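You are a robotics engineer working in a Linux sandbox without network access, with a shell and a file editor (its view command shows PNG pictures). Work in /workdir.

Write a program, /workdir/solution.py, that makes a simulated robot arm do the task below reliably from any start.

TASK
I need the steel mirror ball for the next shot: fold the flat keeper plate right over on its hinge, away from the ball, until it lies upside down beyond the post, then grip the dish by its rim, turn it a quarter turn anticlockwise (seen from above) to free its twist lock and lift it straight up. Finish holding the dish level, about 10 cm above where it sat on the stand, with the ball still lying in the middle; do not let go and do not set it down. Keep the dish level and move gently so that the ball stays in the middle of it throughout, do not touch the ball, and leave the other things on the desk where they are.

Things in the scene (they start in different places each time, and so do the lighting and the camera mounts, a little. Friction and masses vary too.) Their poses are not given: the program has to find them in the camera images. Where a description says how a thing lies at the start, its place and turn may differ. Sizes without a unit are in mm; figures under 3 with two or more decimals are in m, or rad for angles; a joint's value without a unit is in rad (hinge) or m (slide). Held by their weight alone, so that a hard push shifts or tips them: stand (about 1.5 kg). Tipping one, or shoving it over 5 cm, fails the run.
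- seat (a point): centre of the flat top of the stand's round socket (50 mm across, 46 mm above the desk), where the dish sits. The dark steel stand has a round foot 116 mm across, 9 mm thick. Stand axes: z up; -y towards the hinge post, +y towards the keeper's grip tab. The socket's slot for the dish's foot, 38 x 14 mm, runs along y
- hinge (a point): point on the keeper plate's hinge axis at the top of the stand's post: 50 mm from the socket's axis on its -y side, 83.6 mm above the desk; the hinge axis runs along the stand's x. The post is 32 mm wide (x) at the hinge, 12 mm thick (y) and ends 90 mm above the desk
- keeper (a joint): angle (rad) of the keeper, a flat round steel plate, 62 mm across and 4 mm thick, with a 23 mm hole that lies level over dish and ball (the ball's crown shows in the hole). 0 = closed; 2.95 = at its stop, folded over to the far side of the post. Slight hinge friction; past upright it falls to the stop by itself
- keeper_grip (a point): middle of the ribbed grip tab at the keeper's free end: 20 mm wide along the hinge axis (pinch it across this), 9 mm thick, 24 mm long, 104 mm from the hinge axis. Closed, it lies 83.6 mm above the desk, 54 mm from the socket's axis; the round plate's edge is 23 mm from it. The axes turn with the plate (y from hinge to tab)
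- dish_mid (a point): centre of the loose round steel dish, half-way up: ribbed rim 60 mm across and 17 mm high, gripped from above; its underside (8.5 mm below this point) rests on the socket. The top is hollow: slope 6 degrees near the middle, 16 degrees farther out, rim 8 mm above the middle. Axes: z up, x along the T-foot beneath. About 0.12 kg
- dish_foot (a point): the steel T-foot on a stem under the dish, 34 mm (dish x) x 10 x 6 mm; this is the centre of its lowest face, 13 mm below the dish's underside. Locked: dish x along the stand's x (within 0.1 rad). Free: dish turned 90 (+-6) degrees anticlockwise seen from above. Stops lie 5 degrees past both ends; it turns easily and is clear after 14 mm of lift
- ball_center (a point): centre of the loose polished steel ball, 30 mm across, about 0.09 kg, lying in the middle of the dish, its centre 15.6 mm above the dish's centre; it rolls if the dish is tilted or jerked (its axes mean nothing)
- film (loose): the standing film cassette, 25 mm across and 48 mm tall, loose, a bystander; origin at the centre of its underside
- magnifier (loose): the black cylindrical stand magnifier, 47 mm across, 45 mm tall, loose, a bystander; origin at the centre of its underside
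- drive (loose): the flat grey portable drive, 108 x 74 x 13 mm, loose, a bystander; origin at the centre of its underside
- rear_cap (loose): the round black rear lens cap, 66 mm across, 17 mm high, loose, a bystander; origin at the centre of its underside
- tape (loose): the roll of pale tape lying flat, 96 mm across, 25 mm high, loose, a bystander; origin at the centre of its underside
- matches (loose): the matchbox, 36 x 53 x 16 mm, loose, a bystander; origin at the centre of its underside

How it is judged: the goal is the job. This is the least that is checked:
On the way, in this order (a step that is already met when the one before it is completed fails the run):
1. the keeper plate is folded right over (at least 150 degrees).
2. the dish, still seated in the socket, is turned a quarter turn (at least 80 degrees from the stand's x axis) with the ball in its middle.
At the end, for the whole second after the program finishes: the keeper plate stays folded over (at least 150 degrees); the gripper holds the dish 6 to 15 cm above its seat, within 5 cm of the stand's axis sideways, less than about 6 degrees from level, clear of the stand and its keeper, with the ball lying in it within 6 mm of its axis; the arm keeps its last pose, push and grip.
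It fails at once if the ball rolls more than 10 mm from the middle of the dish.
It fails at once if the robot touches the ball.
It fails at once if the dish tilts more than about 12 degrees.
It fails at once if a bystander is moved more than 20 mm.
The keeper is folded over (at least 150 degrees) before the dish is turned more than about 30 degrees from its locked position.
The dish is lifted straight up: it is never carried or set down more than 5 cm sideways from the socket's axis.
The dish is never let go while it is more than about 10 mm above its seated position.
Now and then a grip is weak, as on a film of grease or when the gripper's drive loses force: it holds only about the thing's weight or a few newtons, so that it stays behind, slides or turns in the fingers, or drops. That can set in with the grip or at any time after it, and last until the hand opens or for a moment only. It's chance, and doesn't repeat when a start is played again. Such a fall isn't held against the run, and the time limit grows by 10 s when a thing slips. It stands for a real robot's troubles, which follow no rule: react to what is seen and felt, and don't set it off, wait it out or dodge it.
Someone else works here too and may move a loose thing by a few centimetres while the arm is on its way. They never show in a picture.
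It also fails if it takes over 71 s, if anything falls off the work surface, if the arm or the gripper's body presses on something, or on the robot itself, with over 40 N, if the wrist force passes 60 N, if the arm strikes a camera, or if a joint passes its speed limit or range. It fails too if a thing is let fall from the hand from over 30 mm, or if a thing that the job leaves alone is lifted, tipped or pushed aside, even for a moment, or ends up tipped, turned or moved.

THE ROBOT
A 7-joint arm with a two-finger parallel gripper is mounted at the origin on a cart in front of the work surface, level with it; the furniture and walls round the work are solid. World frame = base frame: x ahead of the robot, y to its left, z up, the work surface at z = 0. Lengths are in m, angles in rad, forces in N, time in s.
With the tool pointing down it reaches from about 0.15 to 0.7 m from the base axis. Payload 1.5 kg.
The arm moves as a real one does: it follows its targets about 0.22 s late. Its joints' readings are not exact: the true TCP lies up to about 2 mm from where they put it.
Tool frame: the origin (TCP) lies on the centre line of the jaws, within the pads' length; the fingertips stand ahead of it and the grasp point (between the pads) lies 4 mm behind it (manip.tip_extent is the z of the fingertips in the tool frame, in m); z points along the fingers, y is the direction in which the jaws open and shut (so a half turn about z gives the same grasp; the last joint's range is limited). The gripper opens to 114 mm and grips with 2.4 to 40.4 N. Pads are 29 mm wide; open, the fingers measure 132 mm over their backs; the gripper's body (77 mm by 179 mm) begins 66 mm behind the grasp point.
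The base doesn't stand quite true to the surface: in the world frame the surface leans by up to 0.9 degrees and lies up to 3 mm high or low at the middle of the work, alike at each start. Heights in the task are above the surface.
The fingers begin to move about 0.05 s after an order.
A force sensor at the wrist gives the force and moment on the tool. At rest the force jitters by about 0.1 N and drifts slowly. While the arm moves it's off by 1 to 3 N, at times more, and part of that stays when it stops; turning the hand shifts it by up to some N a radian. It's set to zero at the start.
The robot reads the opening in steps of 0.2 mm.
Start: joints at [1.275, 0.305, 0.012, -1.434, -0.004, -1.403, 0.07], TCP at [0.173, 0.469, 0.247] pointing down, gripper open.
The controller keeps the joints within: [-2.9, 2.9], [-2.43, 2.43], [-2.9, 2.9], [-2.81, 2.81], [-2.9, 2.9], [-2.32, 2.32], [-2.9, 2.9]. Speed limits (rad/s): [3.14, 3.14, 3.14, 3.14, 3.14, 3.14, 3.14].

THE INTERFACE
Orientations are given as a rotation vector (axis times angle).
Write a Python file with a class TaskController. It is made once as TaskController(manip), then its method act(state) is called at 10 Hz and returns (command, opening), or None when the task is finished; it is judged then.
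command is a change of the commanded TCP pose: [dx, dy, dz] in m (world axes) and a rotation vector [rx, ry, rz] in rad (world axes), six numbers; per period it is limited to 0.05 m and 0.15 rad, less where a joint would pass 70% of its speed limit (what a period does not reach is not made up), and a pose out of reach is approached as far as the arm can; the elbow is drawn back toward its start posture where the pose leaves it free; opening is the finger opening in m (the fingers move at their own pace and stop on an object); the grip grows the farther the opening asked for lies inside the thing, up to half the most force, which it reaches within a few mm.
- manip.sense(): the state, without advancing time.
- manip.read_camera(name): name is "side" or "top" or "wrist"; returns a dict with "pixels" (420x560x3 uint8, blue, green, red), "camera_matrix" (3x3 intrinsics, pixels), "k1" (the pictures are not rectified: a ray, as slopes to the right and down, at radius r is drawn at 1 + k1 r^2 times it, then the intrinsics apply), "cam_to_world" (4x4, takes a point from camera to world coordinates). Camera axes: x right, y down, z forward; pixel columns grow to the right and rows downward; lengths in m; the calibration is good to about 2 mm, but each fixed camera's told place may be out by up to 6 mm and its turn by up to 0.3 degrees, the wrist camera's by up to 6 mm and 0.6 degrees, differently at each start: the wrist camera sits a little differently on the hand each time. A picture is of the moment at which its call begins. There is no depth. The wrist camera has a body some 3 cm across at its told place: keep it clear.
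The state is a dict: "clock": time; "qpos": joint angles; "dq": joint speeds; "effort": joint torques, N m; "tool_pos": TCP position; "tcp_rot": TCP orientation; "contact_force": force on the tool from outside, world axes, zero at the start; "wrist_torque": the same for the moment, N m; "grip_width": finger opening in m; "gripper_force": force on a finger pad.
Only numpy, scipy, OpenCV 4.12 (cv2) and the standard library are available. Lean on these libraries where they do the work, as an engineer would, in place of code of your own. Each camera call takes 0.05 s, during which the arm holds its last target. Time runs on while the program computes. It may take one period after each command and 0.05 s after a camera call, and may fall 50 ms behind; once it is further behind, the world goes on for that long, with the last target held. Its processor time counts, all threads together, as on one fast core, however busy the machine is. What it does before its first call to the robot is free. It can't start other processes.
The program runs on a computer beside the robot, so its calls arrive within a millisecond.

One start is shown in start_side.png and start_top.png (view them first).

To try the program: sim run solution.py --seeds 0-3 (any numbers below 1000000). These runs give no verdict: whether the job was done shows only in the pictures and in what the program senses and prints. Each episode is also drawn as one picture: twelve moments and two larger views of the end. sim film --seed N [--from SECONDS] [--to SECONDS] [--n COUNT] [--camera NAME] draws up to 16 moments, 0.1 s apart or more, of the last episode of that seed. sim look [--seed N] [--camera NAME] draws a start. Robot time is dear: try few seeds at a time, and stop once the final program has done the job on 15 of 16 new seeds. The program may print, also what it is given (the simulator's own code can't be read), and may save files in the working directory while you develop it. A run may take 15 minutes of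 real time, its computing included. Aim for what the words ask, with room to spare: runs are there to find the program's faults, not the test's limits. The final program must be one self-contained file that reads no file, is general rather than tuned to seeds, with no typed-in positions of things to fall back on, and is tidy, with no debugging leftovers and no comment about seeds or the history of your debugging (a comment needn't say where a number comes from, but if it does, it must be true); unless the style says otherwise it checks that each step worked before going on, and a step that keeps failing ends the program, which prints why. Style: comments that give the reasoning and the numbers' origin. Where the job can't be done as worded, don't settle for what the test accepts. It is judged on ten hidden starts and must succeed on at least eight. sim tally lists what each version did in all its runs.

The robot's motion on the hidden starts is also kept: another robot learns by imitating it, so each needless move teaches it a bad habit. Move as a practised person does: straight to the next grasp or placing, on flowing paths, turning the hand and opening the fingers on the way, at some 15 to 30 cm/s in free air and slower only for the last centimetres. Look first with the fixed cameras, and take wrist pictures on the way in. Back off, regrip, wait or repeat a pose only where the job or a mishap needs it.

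View /workdir/start_side.png

View /workdir/start_top.png

```bash
cd /workdir; ls -la; sim --help; sim run --help; sim look --help; sim film --help; nproc; python3 -V
```

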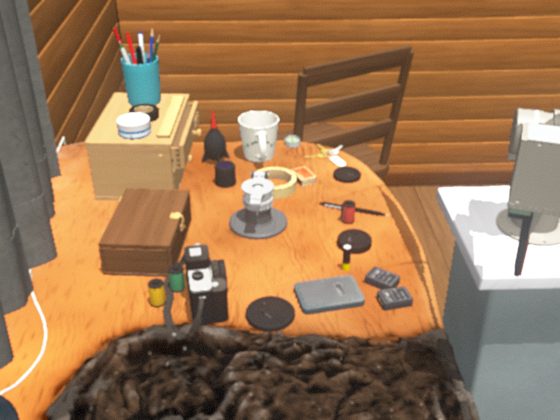

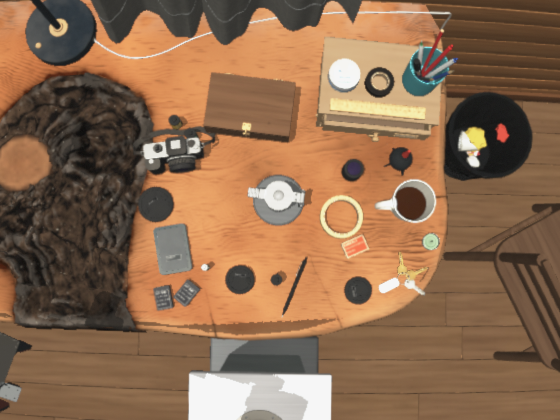

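```text
total 676
drwxr-xr-x  3 agent agent   4096 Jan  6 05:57 .
drwxr-xr-x 23 root  root    4096 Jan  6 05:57 ..
drwxr-xr-x  2 agent agent   4096 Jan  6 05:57 pics
-rw-r--r--  1 agent agent 378313 Jan  1  1970 start_side.png
-rw-r--r--  1 agent agent 298177 Jan  1  1970 start_top.png
usage: sim [-h] {run,look,film,tally} ...

positional arguments:
  {run,look,film,tally}

options:
  -h, --help            show this help message and exit
usage: sim run [-h] [--seeds SEEDS] [--film] program

positional arguments:
  program

options:
  -h, --help     show this help message and exit
  --seeds SEEDS
  --film
usage: sim look [-h] [--seed SEED] [--camera CAMERA]

options:
  -h, --help       show this help message and exit
  --seed SEED
  --camera CAMERA
usage: sim film [-h] [--seed SEED] [--from START] [--to STOP] [--n N]
                [--camera CAMERA]

options:
  -h, --help       show this help message and exit
  --seed SEED
  --from START
  --to STOP
  --n N
  --camera CAMERA
4
Python 3.13.15
```

```bash
cd /workdir; mkdir -p d; cat > probe.py <<'E'
import numpy as np, cv2, pickle, time, os
class TaskController:
    def __init__(s,m):
        s.m=m
        print([a for a in dir(m) if not a.startswith('_')], m.tip_extent)
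        st=m.sense(); print(st)
        d={n:m.read_camera(n) for n in ('top','side','wrist')}
        for n in d: print(n,{k:v for k,v in d[n].items() if k!='pixels'})
        d['st']=st
        k=len([f for f in os.listdir('d') if f.startswith('start')])
        pickle.dump(d,open(f'd/start{k}.pkl','wb'))
    def act(s,st): return None
E
sim run probe.py --seeds 0-5 > probe.log; head -70 probe.log; ls d pics
```

```text
seed 0: ran (1.45 s)
  peaks (forces smoothed over 0.04 s; joint_speed as a share of its limit): {'wrist_N': 0.18, 'joint_speed': 0.0}
  printed:
    ['PlanningError', 'read_camera', 'sense', 'tip_extent'] 0.008
    {'clock': 0.0, 'qpos': array([ 1.27700698e+00,  3.04910877e-01,  1.46337075e-02, -1.43878356e+00,
            1.15660718e-03, -1.40109549e+00,  6.87154008e-02]), 'dq': array([-3.07900951e-03,  4.21035670e-05, -4.02713543e-03,  9.06049094e-04,
           -1.95843035e-02, -9.12270400e-04, -9.53755692e-03]), 'effort': array([-1.71037672e-01, -2.00993210e+01, -5.98313237e-01,  8.29385761e+00,
           -3.90632456e-01, -2.54557615e-01,  1.12117745e-02]), 'tool_pos': array([0.16922555, 0.46914646, 0.2444595 ]), 'tcp_rot': array([-2.57124026, -1.80103361,  0.00932547]), 'contact_force': array([0., 0., 0.]), 'wrist_torque': array([-0.00444871, -0.00287759, -0.00669157]), 'gripper_force': 0.0, 'grip_width': 0.114291}
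    top {'camera_matrix': array([[614.99558022,   0.        , 279.4894482 ],
           [  0.        , 614.99558022, 216.94433371],
           [  0.        ,   0.        ,   1.        ]]), 'k1': -0.17912501923363064, 'cam_to_world': array([[ 0.00267804, -0.99750308,  0.0705722 ,  0.40497221],
           [-0.99999473, -0.00254173,  0.00202118, -0.00634257],
           [-0.00183676, -0.07057724, -0.99750463,  1.39012306],
           [ 0.        ,  0.        ,  0.        ,  1.        ]])}
    side {'camera_matrix': array([[683.69798207,   0.        , 289.28319374],
           [  0.        , 683.69798207, 203.00331152],
           [  0.        ,   0.        ,   1.        ]]), 'k1': 0.07911798011195978, 'cam_to_world': array([[-0.99923945,  0.02158014, -0.03247804,  0.52215637],
           [ 0.03888206,  0.48837588, -0.87176671,  1.12727397],
           [-0.00295136, -0.87236649, -0.48884352,  0.72914999],
           [ 0.        ,  0.        ,  0.        ,  1.        ]])}
    wrist {'camera_matrix': array([[373.65208673,   0.        , 281.56642273],
           [  0.        , 373.65208673, 215.94392811],
           [  0.        ,   0.        ,   1.        ]]), 'k1': -0.06265961138894291, 'cam_to_world': array([[ 0.94024625, -0.32453488, -0.10302476,  0.18789751],
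           [-0.34046098, -0.90037345, -0.27095011,  0.55012775],
           [-0.00482799,  0.28983573, -0.95706423,  0.40153171],
           [ 0.        ,  0.        ,  0.        ,  1.        ]])}
seed 1: ran (1.45 s)
  peaks (forces smoothed over 0.04 s; joint_speed as a share of its limit): {'wrist_N': 0.18, 'joint_speed': 0.0}
  printed:
    ['PlanningError', 'read_camera', 'sense', 'tip_extent'] 0.008
    {'clock': 0.0, 'qpos': array([ 1.27701097e+00,  3.04914533e-01,  1.46281446e-02, -1.43878753e+00,
            1.15773400e-03, -1.40108494e+00,  6.87075164e-02]), 'dq': array([-0.00294879,  0.00037282, -0.00232814,  0.00167644, -0.01947252,
           -0.00158822, -0.00928243]), 'effort': array([-1.69989308e-01, -2.00915202e+01, -5.94563097e-01,  8.30314361e+00,
           -3.83683582e-01, -2.51561552e-01,  1.10896346e-02]), 'tool_pos': array([0.16922622, 0.46914793, 0.24445632]), 'tcp_rot': array([-2.57123337, -1.80104093,  0.0093214 ]), 'contact_force': array([0., 0., 0.]), 'wrist_torque': array([ 0.00660331, -0.01510807,  0.00446987]), 'gripper_force': 0.0, 'grip_width': 0.114291}
    top {'camera_matrix': array([[614.99558022,   0.        , 279.4894482 ],
           [  0.        , 614.99558022, 216.94433371],
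           [  0.        ,   0.        ,   1.        ]]), 'k1': -0.17912501923363064, 'cam_to_world': array([[-0.01926083, -0.99875583,  0.045998  ,  0.40471035],
           [-0.99981203,  0.01913831, -0.00310256, -0.01701766],
           [ 0.00221838, -0.04604912, -0.99893671,  1.38560458],
           [ 0.        ,  0.        ,  0.        ,  1.        ]])}
    side {'camera_matrix': array([[683.69798207,   0.        , 289.28319374],
           [  0.        , 683.69798207, 203.00331152],
           [  0.        ,   0.        ,   1.        ]]), 'k1': 0.07911798011195978, 'cam_to_world': array([[-0.99853435,  0.02598264, -0.04747685,  0.53993443],
           [ 0.0541022 ,  0.50269098, -0.86277154,  1.13218591],
           [ 0.0014491 , -0.86407562, -0.50335993,  0.75222   ],
           [ 0.        ,  0.        ,  0.        ,  1.        ]])}
    wrist {'camera_matrix': array([[373.65208673,   0.        , 281.56642273],
           [  0.        , 373.65208673, 215.94392811],
           [  0.        ,   0.        ,   1.        ]]), 'k1': -0.06265961138894291, 'cam_to_world': array([[ 0.94024625, -0.32453488, -0.10302476,  0.18790037],
           [-0.34046098, -0.90037345, -0.27095011,  0.55012657],
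           [-0.00482799,  0.28983573, -0.95706423,  0.40153603],
           [ 0.        ,  0.        ,  0.        ,  1.        ]])}
seed 2: ran (1.45 s)
  peaks (forces smoothed over 0.04 s; joint_speed as a share of its limit): {'wrist_N': 0.18, 'joint_speed': 0.0}
  printed:
    ['PlanningError', 'read_camera', 'sense', 'tip_extent'] 0.008
    {'clock': 0.0, 'qpos': array([ 1.27701634e+00,  3.04914669e-01,  1.46307101e-02, -1.43878393e+00,
            1.15339415e-03, -1.40108174e+00,  6.87101748e-02]), 'dq': array([-0.00163337,  0.00072813, -0.00275595,  0.00025683, -0.01958245,
           -0.00204261, -0.0095577 ]), 'effort': array([-1.71178401e-01, -2.00986804e+01, -6.06222044e-01,  8.29377252e+00,
           -3.88495338e-01, -2.54028184e-01,  2.77395090e-03]), 'tool_pos': array([0.16922456, 0.46915129, 0.24445764]), 'tcp_rot': array([-2.57122692, -1.80104769,  0.00930981]), 'contact_force': array([0., 0., 0.]), 'wrist_torque': array([ 0.00166302,  0.00867609, -0.00472532]), 'gripper_force': 0.0, 'grip_width': 0.114291}
    top {'camera_matrix': array([[614.99558022,   0.        , 279.4894482 ],
           [  0.        , 614.99558022, 216.94433371],
           [  0.        ,   0.        ,   1.        ]]), 'k1': -0.17912501923363064, 'cam_to_world': array([[-0.0294439 , -0.99726334,  0.06781504,  0.39122691],
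           [-0.99953181,  0.0299397 ,  0.00630602, -0.02464178],
           [-0.00831912, -0.06759762, -0.99767798,  1.4145626 ],
           [ 0.        ,  0.        ,  0.        ,  1.        ]])}
    side {'camera_matrix': array([[683.69798207,   0.        , 289.28319374],
           [  0.        , 683.69798207, 203.00331152],
           [  0.        ,   0.        ,   1.        ]]), 'k1': 0.07911798011195978, 'cam_to_world': array([[-0.99892915,  0.03354657, -0.03186191,  0.54497168],
           [ 0.04442831,  0.50336128, -0.86293311,  1.12715028],
d:
start0.pkl
start1.pkl
start2.pkl
start3.pkl
start4.pkl
start5.pkl

pics:
```

```bash
cd /workdir; cat > v.py <<'E'
import pickle,cv2,numpy as np
D=[pickle.load(open(f'd/start{k}.pkl','rb')) for k in range(6)]
for n in('top','side','wrist'):
    cv2.imwrite(f'd/m_{n}.png',np.vstack([np.hstack([d[n]['pixels'] for d in D[i:i+3]]) for i in(0,3)]))
E
python3 v.py; sim tally; sim look --seed 7
```

View /workdir/d/m_top.png

View /workdir/d/m_side.png

View /workdir/d/m_wrist.png

```text
version 1, probe.py: 6 runs, on seeds 0-5; peak wrist force 0 N, highest fall 0 mm, largest shift of a thing to be left alone 0 mm
The program as it stands hasn't run.
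picture: /workdir/pics/look_1.png
```

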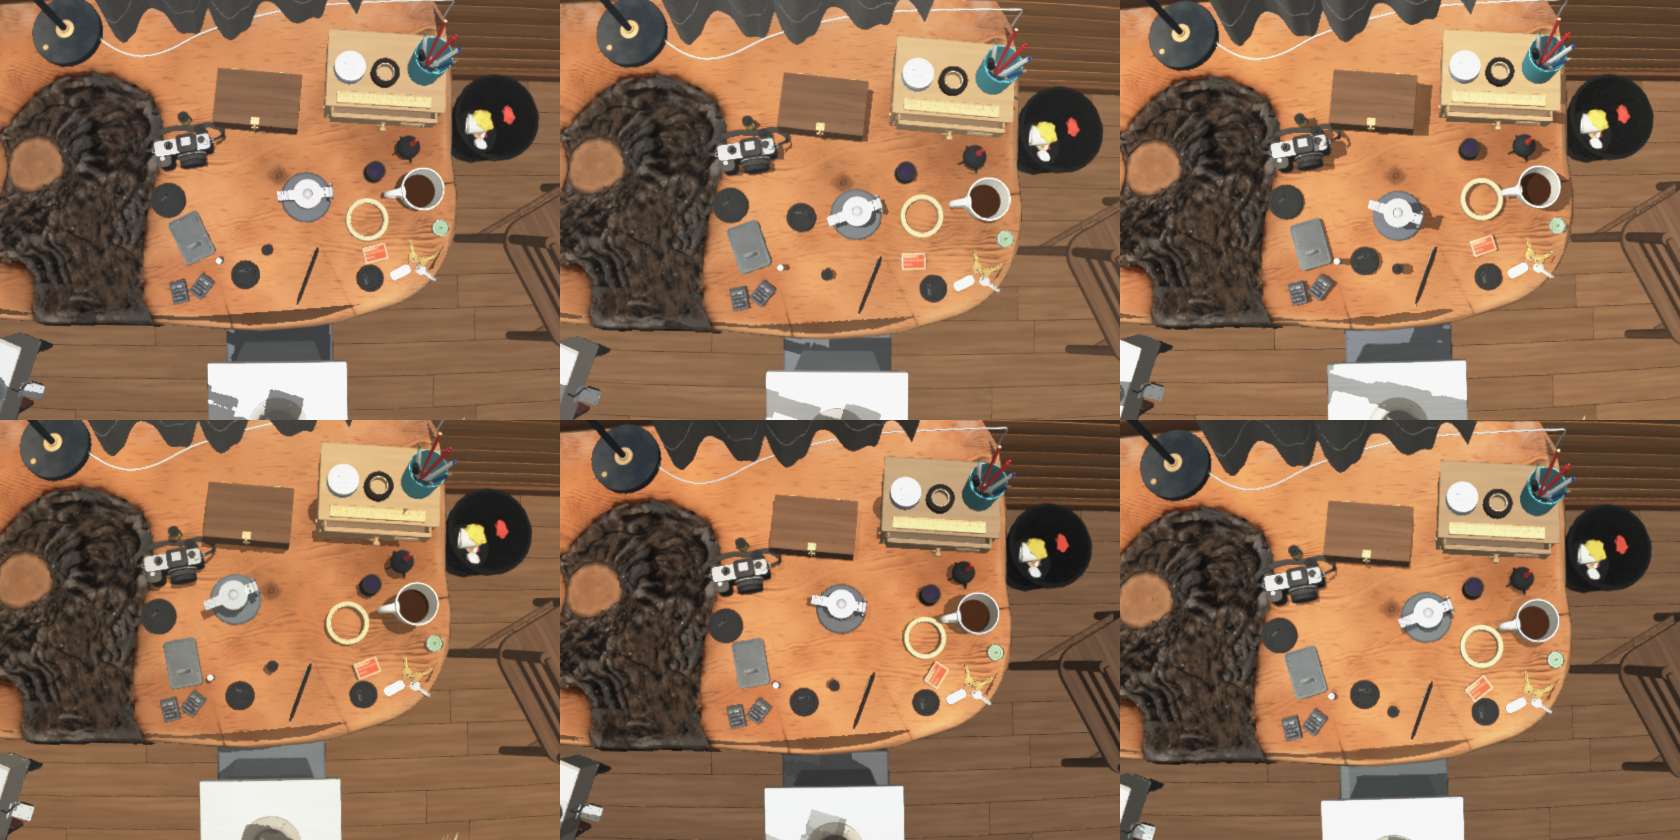

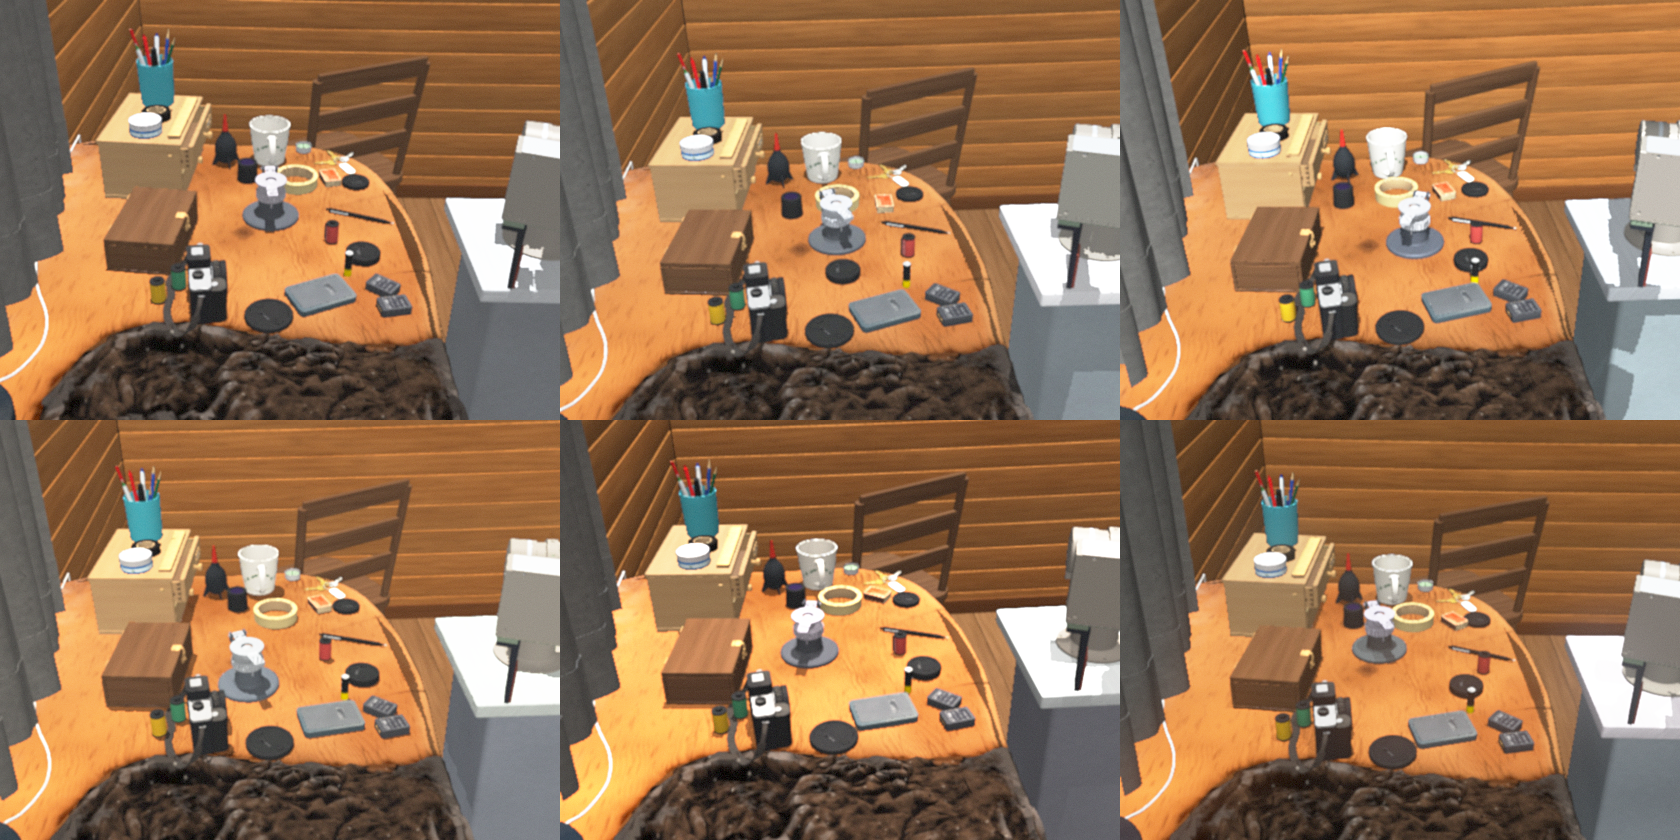

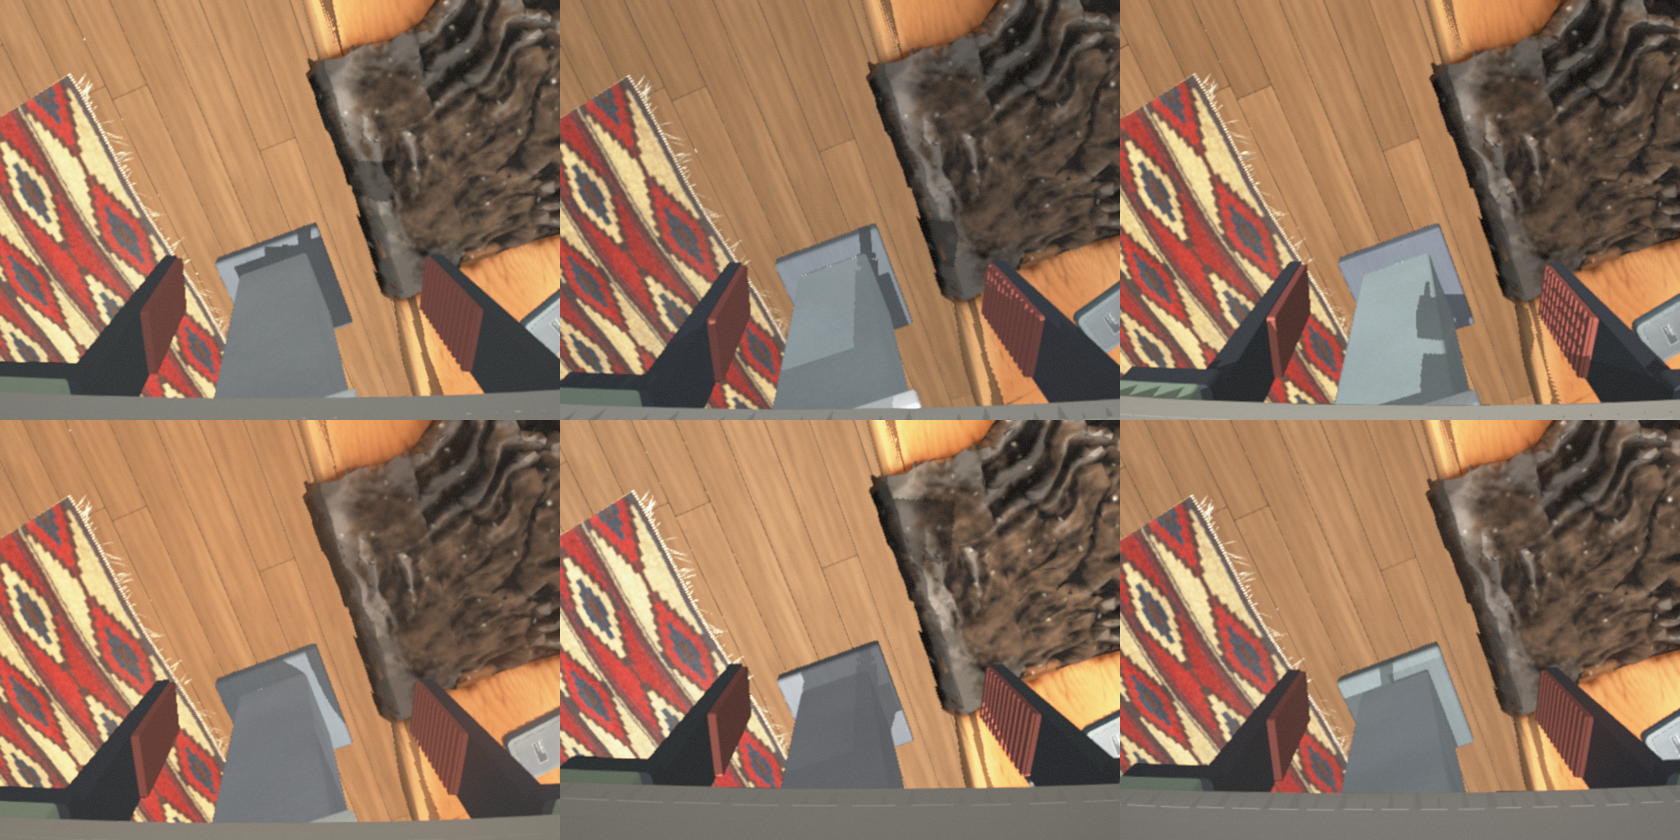

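```bash
cd /workdir; cat > v.py <<'E'
import pickle,cv2,numpy as np
from scipy.spatial.transform import Rotation as R
D=[pickle.load(open(f'd/start{k}.pkl','rb')) for k in range(6)]
c={'top':[(306,195),(297,213),(277,213),(235,176),(281,186),(307,194)],'side':[(270,200),(277,222),(294,226),(248,245),(250,215),(259,210)]}
rows=[]
for n in c:
  for i in (0,3):
    rows.append(np.hstack([cv2.resize(D[k][n]['pixels'][c[n][k][1]-40:c[n][k][1]+40,c[n][k][0]-45:c[n][k][0]+45],None,fx=5,fy=5,interpolation=cv2.INTER_CUBIC) for k in range(i,i+3)]))
cv2.imwrite('d/z.png',np.vstack(rows))
for d in D[:3]:
    T=np.eye(4);T[:3,:3]=R.from_rotvec(d['st']['tcp_rot']).as_matrix();T[:3,3]=d['st']['tool_pos']
    print(np.round(np.linalg.inv(T)@d['wrist']['cam_to_world'],4))
print(T)
E
python3 v.py
```

View /workdir/d/z.png

View /workdir/pics/look_1.png

```text
[[ 1.300e-03 -9.581e-01 -2.865e-01  8.190e-02]
 [ 1.000e+00  1.100e-03  8.000e-04 -1.100e-02]
 [-5.000e-04 -2.865e-01  9.581e-01 -1.573e-01]
 [ 0.000e+00  0.000e+00  0.000e+00  1.000e+00]]
[[ 1.300e-03 -9.581e-01 -2.865e-01  8.190e-02]
 [ 1.000e+00  1.100e-03  8.000e-04 -1.100e-02]
 [-5.000e-04 -2.865e-01  9.581e-01 -1.573e-01]
 [ 0.000e+00  0.000e+00  0.000e+00  1.000e+00]]
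[[ 1.300e-03 -9.581e-01 -2.865e-01  8.190e-02]
 [ 1.000e+00  1.100e-03  8.000e-04 -1.090e-02]
 [-5.000e-04 -2.865e-01  9.581e-01 -1.573e-01]
 [ 0.000e+00  0.000e+00  0.000e+00  1.000e+00]]
[[ 0.34168789  0.93979313 -0.00618579  0.16922456]
 [ 0.93980686 -0.3417028  -0.00150711  0.46915129]
 [-0.00353007 -0.00529848 -0.99997973  0.24445764]
 [ 0.          0.          0.          1.        ]]
```

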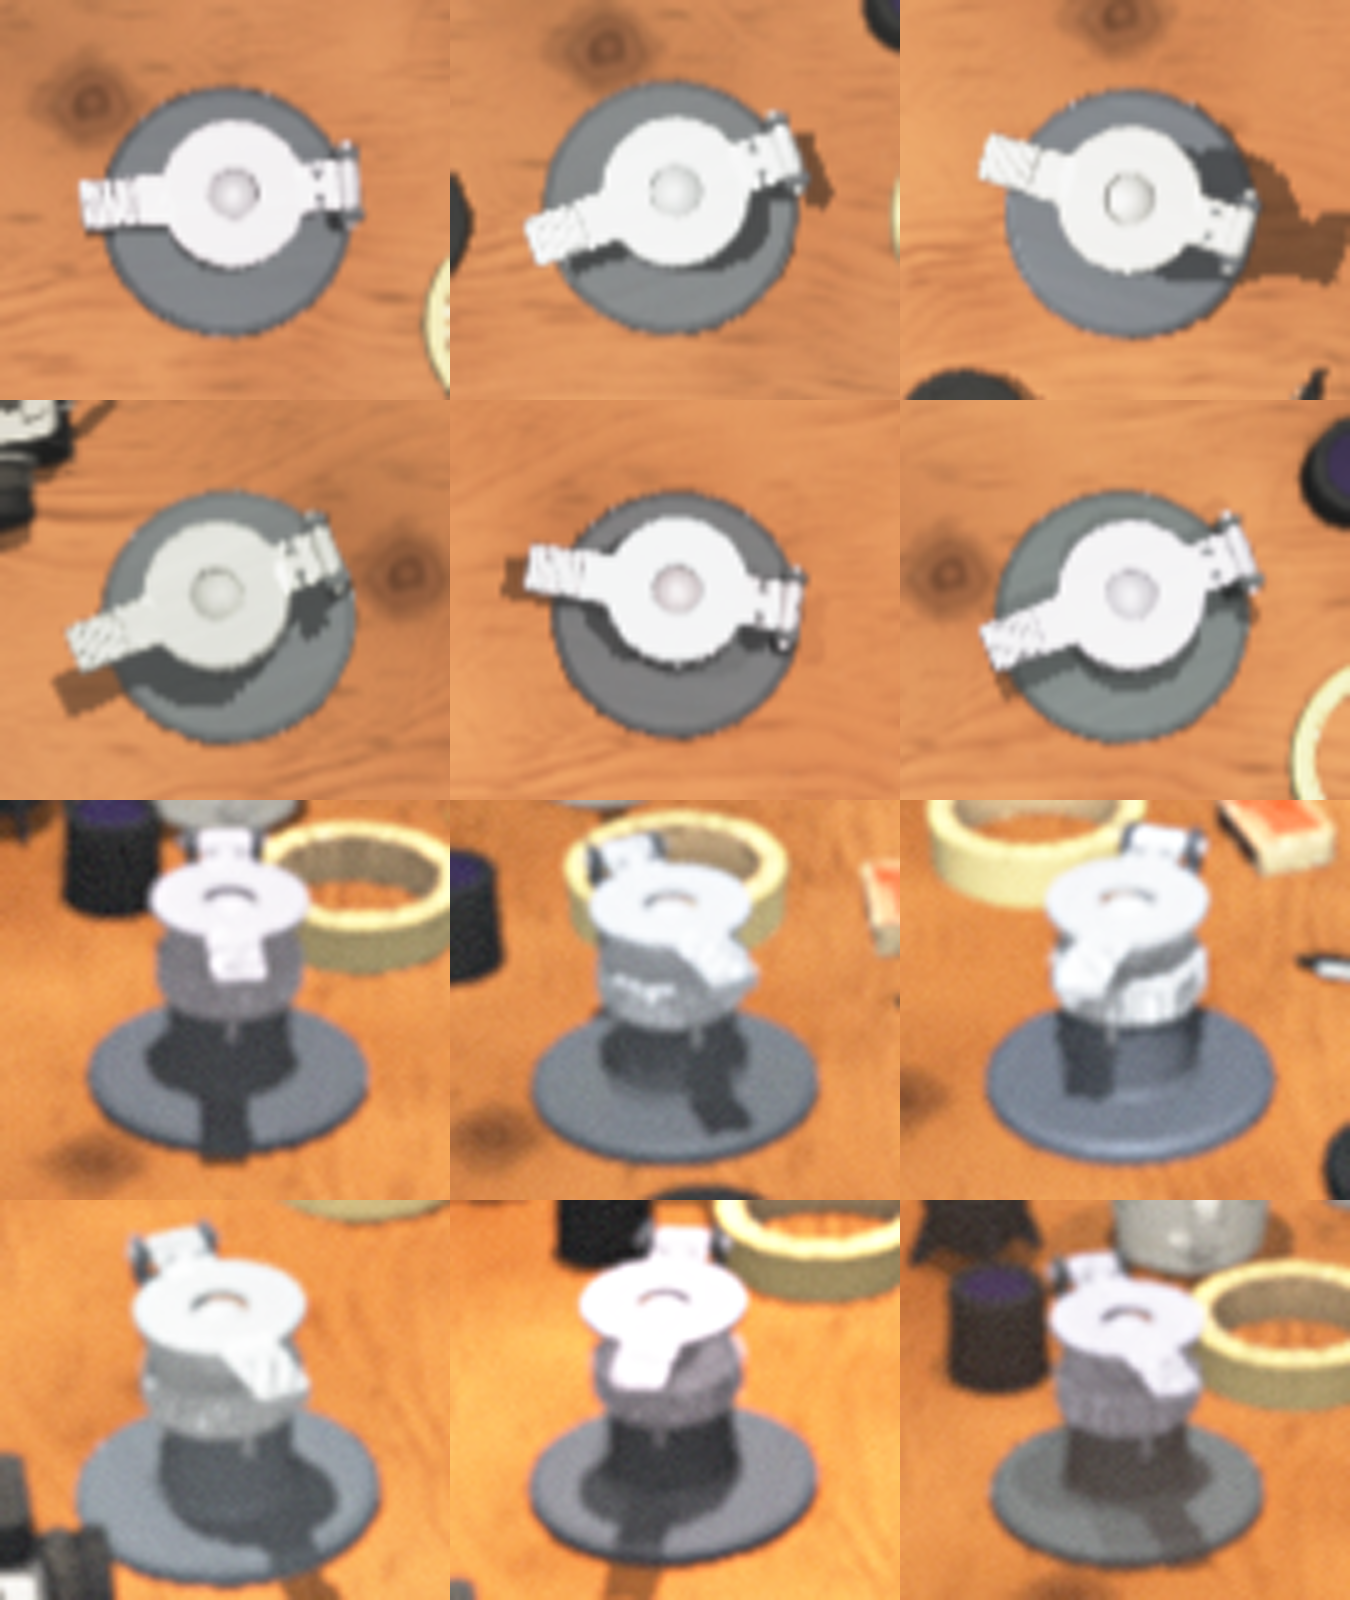

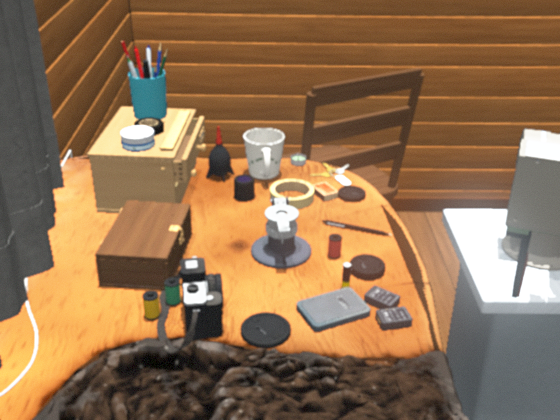

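```bash
cd /workdir; cat > lib0.py <<'E'
import numpy as np, cv2
from scipy.spatial.transform import Rotation as R
def project(cam,P,T=None):
    T=cam['cam_to_world'] if T is None else T
    p=(P-T[:3,3])@T[:3,:3]; s=p[...,:2]/p[...,2:]
    s=s*(1+cam['k1']*(s*s).sum(-1,keepdims=True)); K=cam['camera_matrix']
    return s*[K[0,0],K[1,1]]+K[:2,2]
def coarse(cam):
    st=.002; xs=np.arange(.2,.8,st); ys=np.arange(-.35,.35,st)
    X,Y=np.meshgrid(xs,ys); uv=project(cam,np.dstack([X,Y,X*0+.085])).astype('f4')
    im=cv2.remap(cam['pixels'],uv,None,cv2.INTER_LINEAR).min(2).astype('f4')
    g=np.arange(-37,38)*st; gx,gy=np.meshgrid(g,g); best=(-1,)
    for a in np.radians(np.arange(0,360,6)):
        x=gx*np.cos(a)+gy*np.sin(a); y=-gx*np.sin(a)+gy*np.cos(a)
        t=((np.hypot(x,y)<.031)|((abs(x)<.01)&(y>0)&(y<.066))|((abs(x)<.012)&(y<0)&(y>-.056))).astype('f4')
        _,v,_,l=cv2.minMaxLoc(cv2.matchTemplate(im,t,cv2.TM_CCOEFF_NORMED))
        if v>best[0]: best=(v,xs[l[0]+37],ys[l[1]+37],a)
    return best
E
python3 -c "
from lib0 import *;import pickle,time
for k in range(6):
    t=time.time();print(coarse(pickle.load(open(f'd/start{k}.pkl','rb'))['top']),time.time()-t)"
cat lib0.py > probe.py; cat >> probe.py <<'E'
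import pickle,os
def down(yaw): return R.from_euler('z',yaw)*R.from_euler('x',np.pi)
class TaskController:
    def __init__(s,m):
        s.m=m; s.pics=[]; s.log=[]; s.g=s.run()
    def snap(s,tag,names=('wrist',)):
        for n in names:
            st=s.m.sense(); s.pics.append((tag,n,st,s.m.read_camera(n)))
    def move(s,p,yaw,w,T,hold=6):
        p0,y0=s.p.copy(),s.yaw; n=int(T*10)
        for i in range(1,n+1+hold):
            u=min(i/n,1);u=u*u*(3-2*u); q=p0+(p-p0)*u; y=y0+(yaw-y0)*u
            r=down(y); c=np.r_[q-s.p,(r*s.r.inv()).as_rotvec()]; s.p,s.yaw,s.r=q,y,r
            s.log.append((s.st,q,y,w)); yield c,w
    def run(s):
        s.snap('start',('top','side','wrist'))
        _,x,y,a=coarse(s.pics[0][3]); a=(a+np.pi)%(2*np.pi)-np.pi; print(x,y,a)
        s.p=s.st['tool_pos'].copy(); s.r=R.from_rotvec(s.st['tcp_rot']); s.yaw=s.r.as_euler('ZYX')[0]
        c=np.array([x,y,0]); ey=np.array([-np.sin(a),np.cos(a),0]); Z=np.array([0,0,1.])
        yield from s.move(c+.2*Z,a+np.pi/2,.114,2.5); s.snap('a',('wrist','side'))
        yield from s.move(c+.16*Z,a+np.pi/2,.114,.8); s.snap('b')
        yield from s.move(c+.16*Z,a,.08,1.5); s.snap('c',('wrist','side'))
        yield from s.move(c+.16*Z,a-np.pi/2,.06,1.5); s.snap('d',('wrist','side'))
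        yield from s.move(c+.16*Z+.054*ey,a-np.pi/2,.02,.8); s.snap('e')
        yield from s.move(c+.12*Z+.054*ey,a-np.pi/2,.05,.8); s.snap('f')
        yield from s.move(c+.085*Z+.056*ey,a-np.pi/2,.05,.8); s.snap('g',('wrist','side','top'))
        k=len([f for f in os.listdir('d') if f.startswith('hov')])
        pickle.dump((s.pics,s.log),open(f'd/hov{k}.pkl','wb'))
    def act(s,st):
        s.st=st; return next(s.g,None)
E
```

```text
(0.9071580171585083, np.float64(0.5300000000000002), np.float64(-0.07799999999999974), np.float64(0.10471975511965978)) 0.31603050231933594
(0.9114378094673157, np.float64(0.5100000000000002), np.float64(-0.0399999999999997), np.float64(0.3141592653589793)) 0.287064790725708
(0.907066822052002, np.float64(0.49200000000000027), np.float64(-0.009999999999999676), np.float64(5.969026041820607)) 0.30306315422058105
(0.8901591897010803, np.float64(0.5560000000000003), np.float64(0.0780000000000004), np.float64(0.3141592653589793)) 0.29288339614868164
(0.9223912954330444, np.float64(0.5600000000000003), np.float64(-0.023999999999999688), np.float64(6.073745796940266)) 0.3128993511199951
(0.9160724878311157, np.float64(0.5520000000000003), np.float64(-0.08599999999999974), np.float64(0.3141592653589793)) 0.3174595832824707
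```

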